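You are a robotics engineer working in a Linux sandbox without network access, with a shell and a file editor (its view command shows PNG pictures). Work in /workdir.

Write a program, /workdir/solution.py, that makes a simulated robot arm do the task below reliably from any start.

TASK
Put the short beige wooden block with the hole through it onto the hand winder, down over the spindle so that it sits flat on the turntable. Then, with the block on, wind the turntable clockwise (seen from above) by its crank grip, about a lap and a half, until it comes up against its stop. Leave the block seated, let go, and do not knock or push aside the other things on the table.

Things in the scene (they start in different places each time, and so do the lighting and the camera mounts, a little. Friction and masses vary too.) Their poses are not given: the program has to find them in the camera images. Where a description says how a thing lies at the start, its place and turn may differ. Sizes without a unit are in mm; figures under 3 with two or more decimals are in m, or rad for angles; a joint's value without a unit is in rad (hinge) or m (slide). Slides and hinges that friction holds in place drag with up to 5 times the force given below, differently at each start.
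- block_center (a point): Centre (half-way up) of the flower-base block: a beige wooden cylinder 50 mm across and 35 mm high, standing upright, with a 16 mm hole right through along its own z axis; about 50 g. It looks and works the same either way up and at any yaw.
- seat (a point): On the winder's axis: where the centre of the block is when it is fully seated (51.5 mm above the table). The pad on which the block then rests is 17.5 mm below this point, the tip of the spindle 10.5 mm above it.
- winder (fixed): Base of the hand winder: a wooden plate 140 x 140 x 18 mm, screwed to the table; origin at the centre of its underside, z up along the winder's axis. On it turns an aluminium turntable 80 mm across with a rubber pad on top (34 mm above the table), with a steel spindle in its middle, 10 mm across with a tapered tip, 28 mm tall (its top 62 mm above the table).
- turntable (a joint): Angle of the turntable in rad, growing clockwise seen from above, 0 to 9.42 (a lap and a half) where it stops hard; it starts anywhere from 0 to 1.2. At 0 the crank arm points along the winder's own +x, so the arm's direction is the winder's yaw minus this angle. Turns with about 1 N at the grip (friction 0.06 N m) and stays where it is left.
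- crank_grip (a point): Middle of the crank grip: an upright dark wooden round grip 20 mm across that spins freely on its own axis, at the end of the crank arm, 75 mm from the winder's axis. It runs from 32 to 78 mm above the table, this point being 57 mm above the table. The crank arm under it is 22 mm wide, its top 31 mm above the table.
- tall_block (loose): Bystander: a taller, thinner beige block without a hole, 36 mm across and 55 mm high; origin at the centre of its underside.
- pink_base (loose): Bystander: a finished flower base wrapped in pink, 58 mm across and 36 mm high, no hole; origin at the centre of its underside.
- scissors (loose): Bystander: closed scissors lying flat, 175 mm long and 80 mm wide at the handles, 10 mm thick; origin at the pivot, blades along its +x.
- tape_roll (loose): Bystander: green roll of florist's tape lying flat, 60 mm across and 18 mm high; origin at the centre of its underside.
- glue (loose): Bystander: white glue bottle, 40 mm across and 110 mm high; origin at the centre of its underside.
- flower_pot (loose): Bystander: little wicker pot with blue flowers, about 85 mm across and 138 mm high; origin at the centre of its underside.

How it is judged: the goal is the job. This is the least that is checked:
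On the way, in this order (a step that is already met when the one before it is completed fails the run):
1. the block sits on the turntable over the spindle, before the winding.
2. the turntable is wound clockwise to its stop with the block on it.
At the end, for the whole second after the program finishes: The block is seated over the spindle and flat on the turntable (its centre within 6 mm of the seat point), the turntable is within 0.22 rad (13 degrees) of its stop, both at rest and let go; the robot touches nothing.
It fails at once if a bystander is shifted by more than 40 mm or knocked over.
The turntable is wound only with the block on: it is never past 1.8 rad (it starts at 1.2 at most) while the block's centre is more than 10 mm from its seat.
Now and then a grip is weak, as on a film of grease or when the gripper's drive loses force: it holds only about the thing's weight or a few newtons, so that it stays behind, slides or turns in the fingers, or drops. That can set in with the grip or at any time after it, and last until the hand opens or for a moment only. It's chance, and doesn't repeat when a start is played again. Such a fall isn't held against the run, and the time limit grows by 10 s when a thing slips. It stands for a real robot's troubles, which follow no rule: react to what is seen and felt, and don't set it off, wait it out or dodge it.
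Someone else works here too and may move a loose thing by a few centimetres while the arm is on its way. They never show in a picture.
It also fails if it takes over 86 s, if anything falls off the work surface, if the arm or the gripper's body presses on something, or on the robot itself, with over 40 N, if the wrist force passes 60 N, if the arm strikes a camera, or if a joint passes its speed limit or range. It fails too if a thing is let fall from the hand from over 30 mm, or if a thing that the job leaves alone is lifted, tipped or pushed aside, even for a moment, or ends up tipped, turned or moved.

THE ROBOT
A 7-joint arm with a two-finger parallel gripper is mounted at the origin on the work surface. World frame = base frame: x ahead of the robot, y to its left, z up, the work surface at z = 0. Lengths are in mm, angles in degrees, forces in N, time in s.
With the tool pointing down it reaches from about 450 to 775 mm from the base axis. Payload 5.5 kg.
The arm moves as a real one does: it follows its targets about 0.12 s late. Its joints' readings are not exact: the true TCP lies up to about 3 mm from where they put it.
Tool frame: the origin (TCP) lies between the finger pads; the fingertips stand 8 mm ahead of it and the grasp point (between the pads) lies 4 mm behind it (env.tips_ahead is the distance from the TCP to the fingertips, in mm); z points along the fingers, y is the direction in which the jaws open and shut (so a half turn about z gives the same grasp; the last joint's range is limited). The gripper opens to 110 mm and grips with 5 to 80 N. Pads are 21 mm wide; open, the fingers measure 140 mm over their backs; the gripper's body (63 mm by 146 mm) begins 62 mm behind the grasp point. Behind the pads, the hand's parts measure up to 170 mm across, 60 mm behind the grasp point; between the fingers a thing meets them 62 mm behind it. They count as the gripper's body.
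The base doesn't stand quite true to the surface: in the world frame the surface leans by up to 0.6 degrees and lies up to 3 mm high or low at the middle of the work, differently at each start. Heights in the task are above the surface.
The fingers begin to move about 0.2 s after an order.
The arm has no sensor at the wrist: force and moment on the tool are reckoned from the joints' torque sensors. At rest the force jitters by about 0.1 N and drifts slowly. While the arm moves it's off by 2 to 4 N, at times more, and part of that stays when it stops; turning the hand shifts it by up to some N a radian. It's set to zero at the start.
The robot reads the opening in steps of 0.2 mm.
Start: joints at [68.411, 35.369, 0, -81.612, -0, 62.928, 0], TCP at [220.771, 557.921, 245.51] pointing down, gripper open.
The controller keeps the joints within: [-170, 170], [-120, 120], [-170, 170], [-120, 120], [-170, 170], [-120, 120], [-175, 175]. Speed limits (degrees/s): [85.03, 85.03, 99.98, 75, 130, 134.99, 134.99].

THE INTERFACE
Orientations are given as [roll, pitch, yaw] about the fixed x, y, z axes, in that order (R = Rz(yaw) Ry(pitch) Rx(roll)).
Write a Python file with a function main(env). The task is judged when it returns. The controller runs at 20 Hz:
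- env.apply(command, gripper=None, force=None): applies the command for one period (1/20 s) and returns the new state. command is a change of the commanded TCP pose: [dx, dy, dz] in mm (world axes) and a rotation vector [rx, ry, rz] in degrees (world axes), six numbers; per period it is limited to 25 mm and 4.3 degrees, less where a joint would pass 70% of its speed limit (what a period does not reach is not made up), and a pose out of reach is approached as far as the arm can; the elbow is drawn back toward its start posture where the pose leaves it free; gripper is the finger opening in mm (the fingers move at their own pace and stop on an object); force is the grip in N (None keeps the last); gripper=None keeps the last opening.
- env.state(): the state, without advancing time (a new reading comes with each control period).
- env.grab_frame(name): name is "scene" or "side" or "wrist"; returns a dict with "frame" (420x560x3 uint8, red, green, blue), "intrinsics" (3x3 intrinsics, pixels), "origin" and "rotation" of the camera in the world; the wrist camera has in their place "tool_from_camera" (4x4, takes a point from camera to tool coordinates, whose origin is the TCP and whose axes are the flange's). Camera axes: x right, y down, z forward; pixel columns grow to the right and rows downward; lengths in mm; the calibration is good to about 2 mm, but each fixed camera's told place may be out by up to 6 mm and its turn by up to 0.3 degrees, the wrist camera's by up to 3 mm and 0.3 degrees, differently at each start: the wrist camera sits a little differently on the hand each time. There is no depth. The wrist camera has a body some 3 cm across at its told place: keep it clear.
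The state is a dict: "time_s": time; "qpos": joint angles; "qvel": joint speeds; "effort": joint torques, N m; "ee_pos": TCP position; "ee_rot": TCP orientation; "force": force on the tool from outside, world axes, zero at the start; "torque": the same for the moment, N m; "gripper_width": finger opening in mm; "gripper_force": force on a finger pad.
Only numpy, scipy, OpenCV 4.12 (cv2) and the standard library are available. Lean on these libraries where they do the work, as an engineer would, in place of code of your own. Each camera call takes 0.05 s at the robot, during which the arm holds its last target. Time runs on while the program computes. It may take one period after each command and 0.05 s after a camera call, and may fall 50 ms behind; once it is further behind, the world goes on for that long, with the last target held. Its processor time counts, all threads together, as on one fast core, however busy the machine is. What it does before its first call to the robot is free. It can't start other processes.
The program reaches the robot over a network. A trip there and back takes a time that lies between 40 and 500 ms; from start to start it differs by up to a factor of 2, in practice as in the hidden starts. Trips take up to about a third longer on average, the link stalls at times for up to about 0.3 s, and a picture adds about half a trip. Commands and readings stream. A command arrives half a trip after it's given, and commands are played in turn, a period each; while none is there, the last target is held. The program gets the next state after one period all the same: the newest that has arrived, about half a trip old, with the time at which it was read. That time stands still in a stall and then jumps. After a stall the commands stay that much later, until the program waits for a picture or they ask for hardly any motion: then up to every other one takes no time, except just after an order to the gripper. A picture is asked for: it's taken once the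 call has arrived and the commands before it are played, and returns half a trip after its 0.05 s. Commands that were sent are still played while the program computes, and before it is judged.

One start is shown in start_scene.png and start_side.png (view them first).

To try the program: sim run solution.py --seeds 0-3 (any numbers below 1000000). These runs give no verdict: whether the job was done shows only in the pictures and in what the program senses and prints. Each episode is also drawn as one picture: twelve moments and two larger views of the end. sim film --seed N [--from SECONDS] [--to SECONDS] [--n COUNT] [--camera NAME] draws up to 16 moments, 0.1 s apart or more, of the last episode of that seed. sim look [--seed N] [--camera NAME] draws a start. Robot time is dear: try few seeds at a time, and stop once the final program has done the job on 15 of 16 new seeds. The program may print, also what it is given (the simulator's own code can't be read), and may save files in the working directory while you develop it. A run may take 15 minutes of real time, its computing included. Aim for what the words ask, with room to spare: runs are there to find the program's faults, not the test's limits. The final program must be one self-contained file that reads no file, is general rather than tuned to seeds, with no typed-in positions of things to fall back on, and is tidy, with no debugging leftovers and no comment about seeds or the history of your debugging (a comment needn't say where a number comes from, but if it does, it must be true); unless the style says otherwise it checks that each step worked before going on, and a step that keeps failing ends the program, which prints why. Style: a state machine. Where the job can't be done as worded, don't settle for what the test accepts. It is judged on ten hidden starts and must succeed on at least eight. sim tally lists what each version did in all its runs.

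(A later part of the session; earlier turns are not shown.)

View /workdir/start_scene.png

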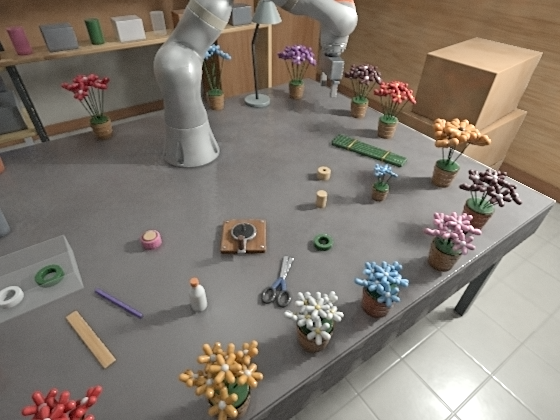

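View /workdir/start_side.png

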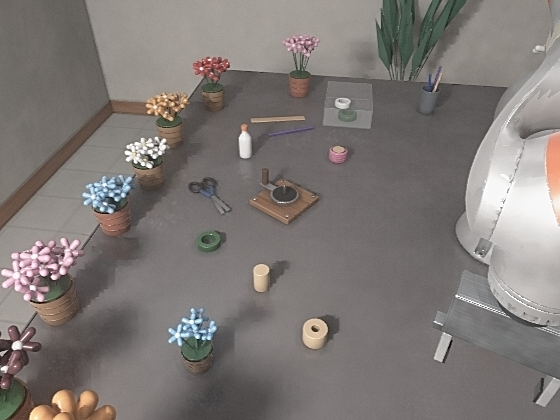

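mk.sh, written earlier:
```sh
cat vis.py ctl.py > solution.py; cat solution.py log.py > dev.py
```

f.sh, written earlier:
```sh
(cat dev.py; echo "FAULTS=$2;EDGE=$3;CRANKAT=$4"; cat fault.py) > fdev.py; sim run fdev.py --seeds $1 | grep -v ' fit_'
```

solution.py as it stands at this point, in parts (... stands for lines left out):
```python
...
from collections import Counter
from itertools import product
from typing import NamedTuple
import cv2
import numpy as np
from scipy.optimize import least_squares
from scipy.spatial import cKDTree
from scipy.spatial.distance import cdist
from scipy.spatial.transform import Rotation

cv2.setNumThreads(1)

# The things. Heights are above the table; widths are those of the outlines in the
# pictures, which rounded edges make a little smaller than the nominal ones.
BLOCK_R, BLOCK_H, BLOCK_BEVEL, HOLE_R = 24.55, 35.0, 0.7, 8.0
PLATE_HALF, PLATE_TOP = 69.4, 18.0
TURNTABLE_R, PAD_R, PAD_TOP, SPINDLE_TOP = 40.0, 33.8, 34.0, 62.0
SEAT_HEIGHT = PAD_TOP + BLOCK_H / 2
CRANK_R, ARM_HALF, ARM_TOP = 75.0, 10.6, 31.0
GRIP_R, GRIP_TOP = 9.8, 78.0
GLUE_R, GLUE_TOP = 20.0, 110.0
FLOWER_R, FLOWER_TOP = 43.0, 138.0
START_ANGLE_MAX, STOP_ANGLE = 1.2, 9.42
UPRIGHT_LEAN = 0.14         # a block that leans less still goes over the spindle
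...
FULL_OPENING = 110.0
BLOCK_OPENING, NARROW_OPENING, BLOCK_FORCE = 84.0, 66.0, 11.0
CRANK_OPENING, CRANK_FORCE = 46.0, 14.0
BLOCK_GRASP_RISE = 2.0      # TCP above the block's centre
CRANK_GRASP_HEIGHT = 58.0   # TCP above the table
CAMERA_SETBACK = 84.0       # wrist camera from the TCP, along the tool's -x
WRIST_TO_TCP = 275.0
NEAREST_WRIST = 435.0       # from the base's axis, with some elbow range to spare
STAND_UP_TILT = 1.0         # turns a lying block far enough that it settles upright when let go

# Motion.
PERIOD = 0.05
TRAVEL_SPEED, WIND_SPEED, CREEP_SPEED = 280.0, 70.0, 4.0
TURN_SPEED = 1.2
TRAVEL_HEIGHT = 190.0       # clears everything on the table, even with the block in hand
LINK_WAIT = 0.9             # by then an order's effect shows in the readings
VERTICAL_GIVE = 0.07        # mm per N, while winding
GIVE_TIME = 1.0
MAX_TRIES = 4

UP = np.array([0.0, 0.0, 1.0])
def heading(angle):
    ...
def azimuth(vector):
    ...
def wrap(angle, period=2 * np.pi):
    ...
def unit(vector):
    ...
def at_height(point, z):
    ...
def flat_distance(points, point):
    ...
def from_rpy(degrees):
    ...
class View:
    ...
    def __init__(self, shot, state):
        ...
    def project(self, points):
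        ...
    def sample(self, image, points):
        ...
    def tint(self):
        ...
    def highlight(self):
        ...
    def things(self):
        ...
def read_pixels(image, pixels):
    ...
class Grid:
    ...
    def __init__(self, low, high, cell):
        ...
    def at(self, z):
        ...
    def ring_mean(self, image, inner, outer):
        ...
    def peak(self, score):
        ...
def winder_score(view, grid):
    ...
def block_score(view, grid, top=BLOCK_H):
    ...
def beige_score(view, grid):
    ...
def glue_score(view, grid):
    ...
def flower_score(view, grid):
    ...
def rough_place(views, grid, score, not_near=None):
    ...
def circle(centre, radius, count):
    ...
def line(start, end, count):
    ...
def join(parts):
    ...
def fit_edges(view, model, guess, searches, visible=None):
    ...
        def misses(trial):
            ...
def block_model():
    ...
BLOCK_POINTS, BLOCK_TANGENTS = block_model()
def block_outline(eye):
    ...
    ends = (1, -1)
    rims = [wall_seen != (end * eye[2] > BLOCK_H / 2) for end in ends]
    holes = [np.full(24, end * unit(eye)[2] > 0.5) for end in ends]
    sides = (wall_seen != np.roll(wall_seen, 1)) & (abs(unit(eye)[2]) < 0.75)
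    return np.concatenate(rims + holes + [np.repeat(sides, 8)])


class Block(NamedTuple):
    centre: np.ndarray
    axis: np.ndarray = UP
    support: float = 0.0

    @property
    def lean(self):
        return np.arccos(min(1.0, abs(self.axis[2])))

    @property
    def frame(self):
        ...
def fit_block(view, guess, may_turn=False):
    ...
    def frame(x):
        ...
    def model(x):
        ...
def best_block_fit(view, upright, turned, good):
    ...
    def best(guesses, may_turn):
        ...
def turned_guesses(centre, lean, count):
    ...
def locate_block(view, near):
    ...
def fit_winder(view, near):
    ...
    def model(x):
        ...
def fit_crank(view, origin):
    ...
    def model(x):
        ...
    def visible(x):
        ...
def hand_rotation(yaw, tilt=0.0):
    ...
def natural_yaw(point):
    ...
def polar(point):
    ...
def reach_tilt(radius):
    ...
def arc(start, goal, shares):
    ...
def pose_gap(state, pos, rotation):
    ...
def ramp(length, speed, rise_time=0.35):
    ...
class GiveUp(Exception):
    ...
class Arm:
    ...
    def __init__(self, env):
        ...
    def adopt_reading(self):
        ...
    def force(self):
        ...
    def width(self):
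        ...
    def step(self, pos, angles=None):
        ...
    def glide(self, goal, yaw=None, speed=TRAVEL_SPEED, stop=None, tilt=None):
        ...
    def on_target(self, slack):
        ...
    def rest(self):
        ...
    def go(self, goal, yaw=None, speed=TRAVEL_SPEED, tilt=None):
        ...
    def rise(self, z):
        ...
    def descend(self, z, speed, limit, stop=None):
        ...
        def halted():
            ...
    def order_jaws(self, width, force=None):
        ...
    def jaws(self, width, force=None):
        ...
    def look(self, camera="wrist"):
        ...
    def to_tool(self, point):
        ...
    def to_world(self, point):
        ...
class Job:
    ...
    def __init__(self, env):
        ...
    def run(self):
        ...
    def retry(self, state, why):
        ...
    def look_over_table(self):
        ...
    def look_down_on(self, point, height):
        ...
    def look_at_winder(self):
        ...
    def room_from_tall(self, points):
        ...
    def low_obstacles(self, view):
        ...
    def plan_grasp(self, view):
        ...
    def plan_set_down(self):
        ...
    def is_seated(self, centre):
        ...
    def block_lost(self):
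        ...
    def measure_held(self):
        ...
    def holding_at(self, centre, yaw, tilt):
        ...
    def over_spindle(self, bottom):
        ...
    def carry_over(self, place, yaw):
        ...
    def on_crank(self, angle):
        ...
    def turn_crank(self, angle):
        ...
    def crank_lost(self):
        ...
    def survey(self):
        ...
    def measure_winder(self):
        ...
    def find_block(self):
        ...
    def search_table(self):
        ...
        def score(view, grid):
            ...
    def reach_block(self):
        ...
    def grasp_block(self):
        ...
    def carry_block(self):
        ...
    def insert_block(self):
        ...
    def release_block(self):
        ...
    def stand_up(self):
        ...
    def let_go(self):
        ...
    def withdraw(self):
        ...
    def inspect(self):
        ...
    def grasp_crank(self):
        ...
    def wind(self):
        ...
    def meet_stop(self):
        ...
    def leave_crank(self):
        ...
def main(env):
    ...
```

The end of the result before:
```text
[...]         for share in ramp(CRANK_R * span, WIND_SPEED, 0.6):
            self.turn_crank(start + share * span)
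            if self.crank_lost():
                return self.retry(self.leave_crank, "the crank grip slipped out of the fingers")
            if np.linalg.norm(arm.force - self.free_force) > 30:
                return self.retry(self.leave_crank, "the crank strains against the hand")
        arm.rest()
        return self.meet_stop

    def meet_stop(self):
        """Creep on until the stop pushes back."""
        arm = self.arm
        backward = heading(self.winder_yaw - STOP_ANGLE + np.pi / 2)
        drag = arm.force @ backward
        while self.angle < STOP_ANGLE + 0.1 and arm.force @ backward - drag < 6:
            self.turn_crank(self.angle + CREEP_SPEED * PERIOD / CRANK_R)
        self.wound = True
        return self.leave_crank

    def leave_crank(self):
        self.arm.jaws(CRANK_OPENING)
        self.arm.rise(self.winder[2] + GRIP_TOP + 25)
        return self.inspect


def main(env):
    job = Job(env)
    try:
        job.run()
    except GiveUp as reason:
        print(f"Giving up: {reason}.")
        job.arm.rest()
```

```bash
cd /workdir; python3 - <<'E'
s=open('vis.py').read()
a='''# The things. Heights are above the table; widths are those of the outlines in the
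# pictures, which rounded edges make a little smaller than the nominal ones.
'''
assert a in s
s=s.replace(a,'''# The things. Heights are above the table. Outlines that are fitted to pictures have the
# widths they show there, a little under the nominal ones.
''').replace('# clears everything on the table, even with the block in hand','# clears the flower pot, even with the block in hand')
s=s.replace('''class Block(NamedTuple):
''','''class Block(NamedTuple):
    """A pose of the block, and the share of its outline that the picture bore out."""

''')
open('vis.py','w').write(s)
E
sh mk.sh; cat >> fault.py <<'E'
_w=Job.withdraw
def withdraw(s):
    s.block=Block(np.array([450.,380,0])); return _w(s)
Job.withdraw=withdraw
_r=Job.reach_block
def reach_block(s):
    if 'edge' in _F['done']: print('found; test ends'); return None
    return _r(s)
Job.reach_block=reach_block
E
sh f.sh 14 "['edge']" 130 0 | tail -16; cp fault0.py fault.py; sim run solution.py --seeds 100-107 > a.txt; grep -vE '^ +[0-9.]+ s  |printed' a.txt
```

```text
               best_block_fit [ 594.99 -135.95  107.28] [0. 0. 1.] 0.26
             the block slipped out of the fingers
     14.3 s  let_go
     15.0 s  withdraw
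     15.6 s  find_block
               best_block_fit [454.11 152.38 -81.45] [0. 0. 1.] 0.0
             the block is not in sight
     18.6 s  search_table
     19.0 s  find_block
               best_block_fit [635.03 -22.4   26.38] [0.48 0.87 0.02] 1.0
               grasp turn 65 open 84 room 20
     23.5 s  reach_block
    found; test ends
    data/r97931.pkl
seed 14 drawn, picture: /workdir/pics/film_29_14.png
1 run
seed 100: ran (43.54 s, 0.56 s of it while the program computed)
  peaks (forces smoothed over 0.04 s; joint_speed as a share of its limit): {'wrist_N': 21.49, 'joint_speed': 0.32}
    Done: the block is seated and the turntable is at 9.43 rad.
seed 101: ran (40.96 s, 0.59 s of it while the program computed)
  peaks (forces smoothed over 0.04 s; joint_speed as a share of its limit): {'wrist_N': 22.34, 'joint_speed': 0.41}
    Done: the block is seated and the turntable is at 9.43 rad.
seed 102: ran (42.53 s, 0.59 s of it while the program computed)
  peaks (forces smoothed over 0.04 s; joint_speed as a share of its limit): {'wrist_N': 21.58, 'joint_speed': 0.64}; upsets: ['block was moved 26 mm at 2.3 s']
    Done: the block is seated and the turntable is at 9.42 rad.
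seed 103: ran (44.85 s, 0.55 s of it while the program computed)
  peaks (forces smoothed over 0.04 s; joint_speed as a share of its limit): {'wrist_N': 21.48, 'joint_speed': 0.47}; upsets: ['block was moved 18 mm at 2.3 s']
    Done: the block is seated and the turntable is at 9.41 rad.
seed 104: ran (45.38 s, 0.53 s of it while the program computed)
  peaks (forces smoothed over 0.04 s; joint_speed as a share of its limit): {'wrist_N': 24.71, 'joint_speed': 0.45}
    Done: the block is seated and the turntable is at 9.42 rad.
seed 105: ran (50.38 s, 0.62 s of it while the program computed)
  peaks (forces smoothed over 0.04 s; joint_speed as a share of its limit): {'wrist_N': 22.41, 'joint_speed': 0.4}; upsets: ['block was moved 29 mm at 5.0 s']
             the block slipped out of the fingers
    Done: the block is seated and the turntable is at 9.43 rad.
seed 106: ran (43.17 s, 0.57 s of it while the program computed)
  peaks (forces smoothed over 0.04 s; joint_speed as a share of its limit): {'wrist_N': 21.16, 'joint_speed': 0.49}
    Done: the block is seated and the turntable is at 9.42 rad.
seed 107: ran (42.69 s, 0.6 s of it while the program computed)
  peaks (forces smoothed over 0.04 s; joint_speed as a share of its limit): {'wrist_N': 20.73, 'joint_speed': 0.39}
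    Done: the block is seated and the turntable is at 9.43 rad.
seed 100 drawn, picture: /workdir/pics/film_37_100.png
seed 101 drawn, picture: /workdir/pics/film_37_101.png
seed 102 drawn, picture: /workdir/pics/film_37_102.png
seed 103 drawn, picture: /workdir/pics/film_37_103.png
seed 104 drawn, picture: /workdir/pics/film_37_104.png
seed 105 drawn, picture: /workdir/pics/film_37_105.png
seed 106 drawn, picture: /workdir/pics/film_37_106.png
seed 107 drawn, picture: /workdir/pics/film_37_107.png
8 run
```

```bash
cd /workdir; sed -n '/seed 105: /,/seed 106: /p' a.txt
```

View /workdir/pics/film_37_105.png

```text
seed 105: ran (50.38 s, 0.62 s of it while the program computed)
  peaks (forces smoothed over 0.04 s; joint_speed as a share of its limit): {'wrist_N': 22.41, 'joint_speed': 0.4}; upsets: ['block was moved 29 mm at 5.0 s']
  printed:
      0.0 s  survey
      0.5 s  measure_winder
      4.1 s  find_block
      6.8 s  reach_block
      9.8 s  grasp_block
     10.8 s  carry_block
             the block slipped out of the fingers
     11.6 s  let_go
     12.1 s  withdraw
     12.8 s  find_block
     15.2 s  reach_block
     18.2 s  grasp_block
     19.2 s  carry_block
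     22.2 s  insert_block
     29.0 s  release_block
     30.0 s  inspect
     31.3 s  grasp_crank
     34.9 s  wind
     45.2 s  meet_stop
     46.7 s  leave_crank
     47.8 s  inspect
    Done: the block is seated and the turntable is at 9.43 rad.
seed 106: ran (43.17 s, 0.57 s of it while the program computed)
```

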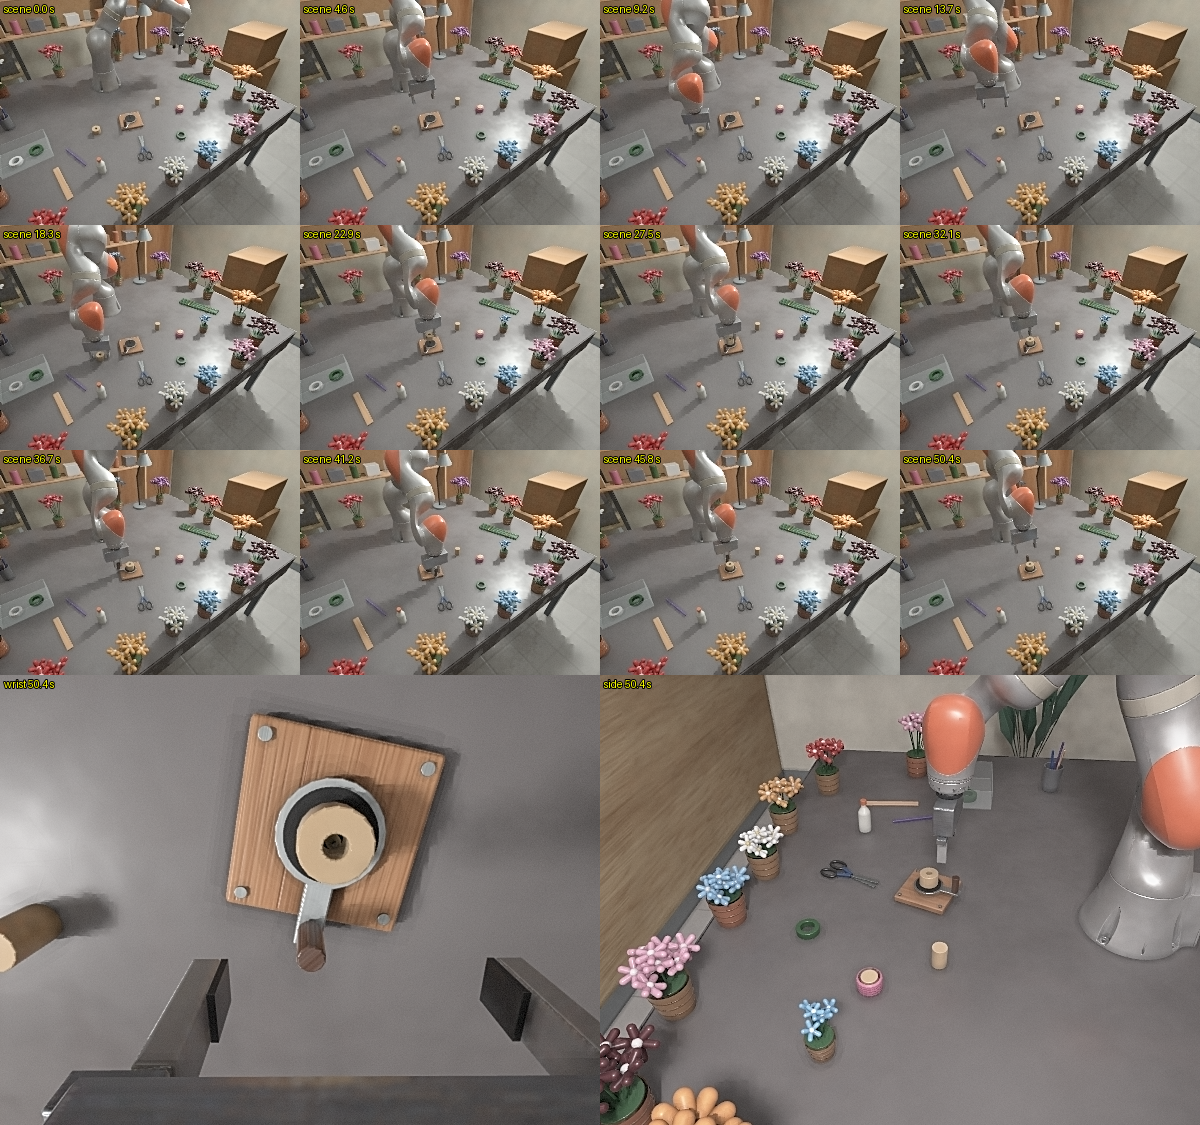

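```bash
cd /workdir; sim run solution.py --seeds 108-115 > b.txt; grep -vE '^ +[0-9.]+ s  |printed|drawn' b.txt; python3 - <<'E'
import cv2,glob,numpy as np
T=[]
for s in range(100,116):
    im=cv2.imread(sorted(glob.glob(f'pics/film_*_{s}.png'))[-1])
    t=np.hstack([im[:225,:300],im[450:675,900:],cv2.resize(im[675:,:600],(300,225),interpolation=cv2.INTER_AREA)])
    T.append(cv2.putText(t,str(s),(610,215),0,.7,(0,255,255),2))
cv2.imwrite('m.png',np.vstack([np.hstack(T[i:i+2]) for i in range(0,16,2)]))
E
sim tally | tail -25
```

View /workdir/m.png

```text
seed 108: ran (42.73 s, 0.59 s of it while the program computed)
  peaks (forces smoothed over 0.04 s; joint_speed as a share of its limit): {'wrist_N': 22.45, 'joint_speed': 0.48}; upsets: ['block was moved 27 mm at 2.4 s']
    Done: the block is seated and the turntable is at 9.43 rad.
seed 109: ran (41.88 s, 0.58 s of it while the program computed)
  peaks (forces smoothed over 0.04 s; joint_speed as a share of its limit): {'wrist_N': 19.1, 'joint_speed': 0.35}
    Done: the block is seated and the turntable is at 9.43 rad.
seed 110: ran (42.01 s, 0.59 s of it while the program computed)
  peaks (forces smoothed over 0.04 s; joint_speed as a share of its limit): {'wrist_N': 22.58, 'joint_speed': 0.49}
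    Done: the block is seated and the turntable is at 9.44 rad.
seed 111: ran (43.02 s, 0.57 s of it while the program computed)
  peaks (forces smoothed over 0.04 s; joint_speed as a share of its limit): {'wrist_N': 19.59, 'joint_speed': 0.56}
    Done: the block is seated and the turntable is at 9.41 rad.
seed 112: ran (43.51 s, 0.55 s of it while the program computed)
  peaks (forces smoothed over 0.04 s; joint_speed as a share of its limit): {'wrist_N': 19.84, 'joint_speed': 0.37}
    Done: the block is seated and the turntable is at 9.42 rad.
seed 113: ran (42.45 s, 0.57 s of it while the program computed)
  peaks (forces smoothed over 0.04 s; joint_speed as a share of its limit): {'wrist_N': 22.57, 'joint_speed': 0.45}
    Done: the block is seated and the turntable is at 9.43 rad.
seed 114: ran (41.94 s, 0.57 s of it while the program computed)
  peaks (forces smoothed over 0.04 s; joint_speed as a share of its limit): {'wrist_N': 19.6, 'joint_speed': 0.53}
    Done: the block is seated and the turntable is at 9.42 rad.
seed 115: ran (43.48 s, 0.57 s of it while the program computed)
  peaks (forces smoothed over 0.04 s; joint_speed as a share of its limit): {'wrist_N': 19.76, 'joint_speed': 0.55}
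    Done: the block is seated and the turntable is at 9.42 rad.
8 run
versions 1-7: 18 runs
version 8, fdev.py: 1 runs, on seeds 14; peak wrist force 2 N, highest fall 62 mm, largest shift of a thing to be left alone 0 mm
version 9, fdev.py: 1 runs, on seeds 15; peak wrist force 25 N, highest fall 19 mm, largest shift of a thing to be left alone 0 mm
version 10, fdev.py: 1 runs, on seeds 13; peak wrist force 22 N, highest fall 52 mm, largest shift of a thing to be left alone 0 mm
version 11, fdev.py: 1 runs, on seeds 14; peak wrist force 22 N, highest fall 60 mm, largest shift of a thing to be left alone 0 mm
version 12, fdev.py: 1 runs, on seeds 7; peak wrist force 20 N, highest fall 71 mm, largest shift of a thing to be left alone 0 mm
version 13, fdev.py: 1 runs, on seeds 16; peak wrist force 33 N, highest fall 25 mm, largest shift of a thing to be left alone 0 mm
version 14, fdev.py: 1 runs, on seeds 17; peak wrist force 23 N, highest fall 45 mm, largest shift of a thing to be left alone 0 mm
version 15, dev.py: 1 runs, on seeds 16; peak wrist force 23 N, highest fall 0 mm, largest shift of a thing to be left alone 0 mm
version 16, fdev.py: 1 runs, on seeds 8; peak wrist force 20 N, highest fall 24 mm, largest shift of a thing to be left alone 0 mm
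version 17, fdev.py: 1 runs, on seeds 14; peak wrist force 22 N, highest fall 60 mm, largest shift of a thing to be left alone 0 mm
version 18, fdev.py: 1 runs, on seeds 14; peak wrist force 5 N, highest fall 59 mm, largest shift of a thing to be left alone 0 mm
version 19, solution.py as it stands: 16 runs, on seeds 100-115; peak wrist force 25 N, highest fall 0 mm, largest shift of a thing to be left alone 0 mm
```

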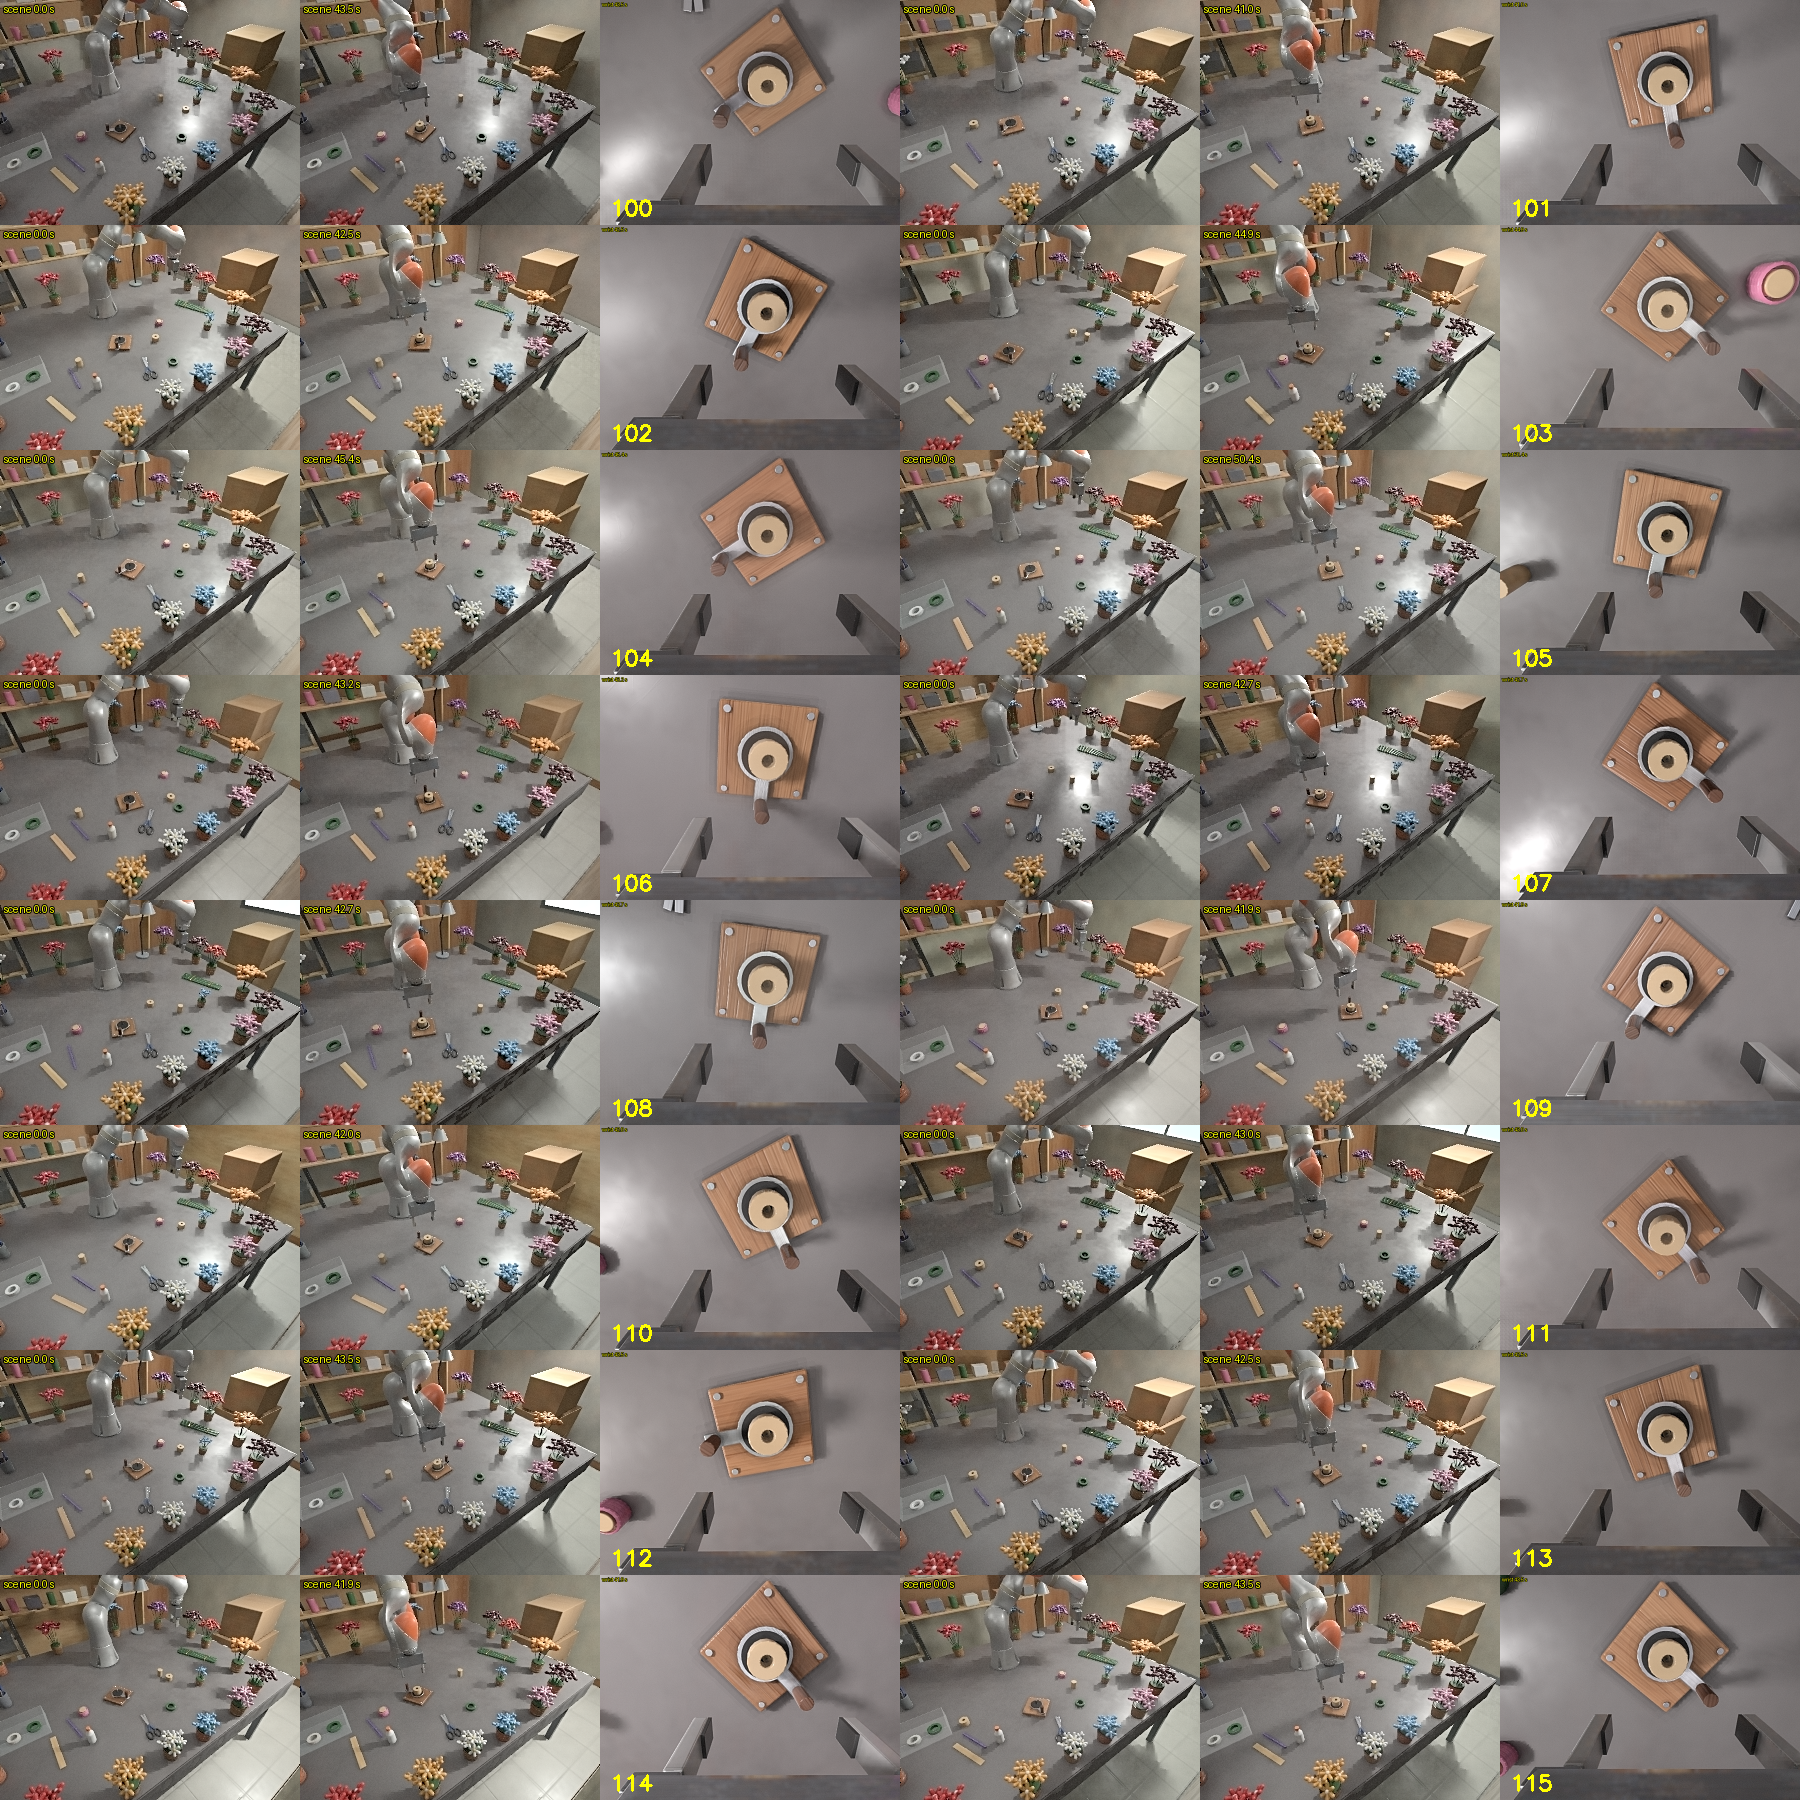

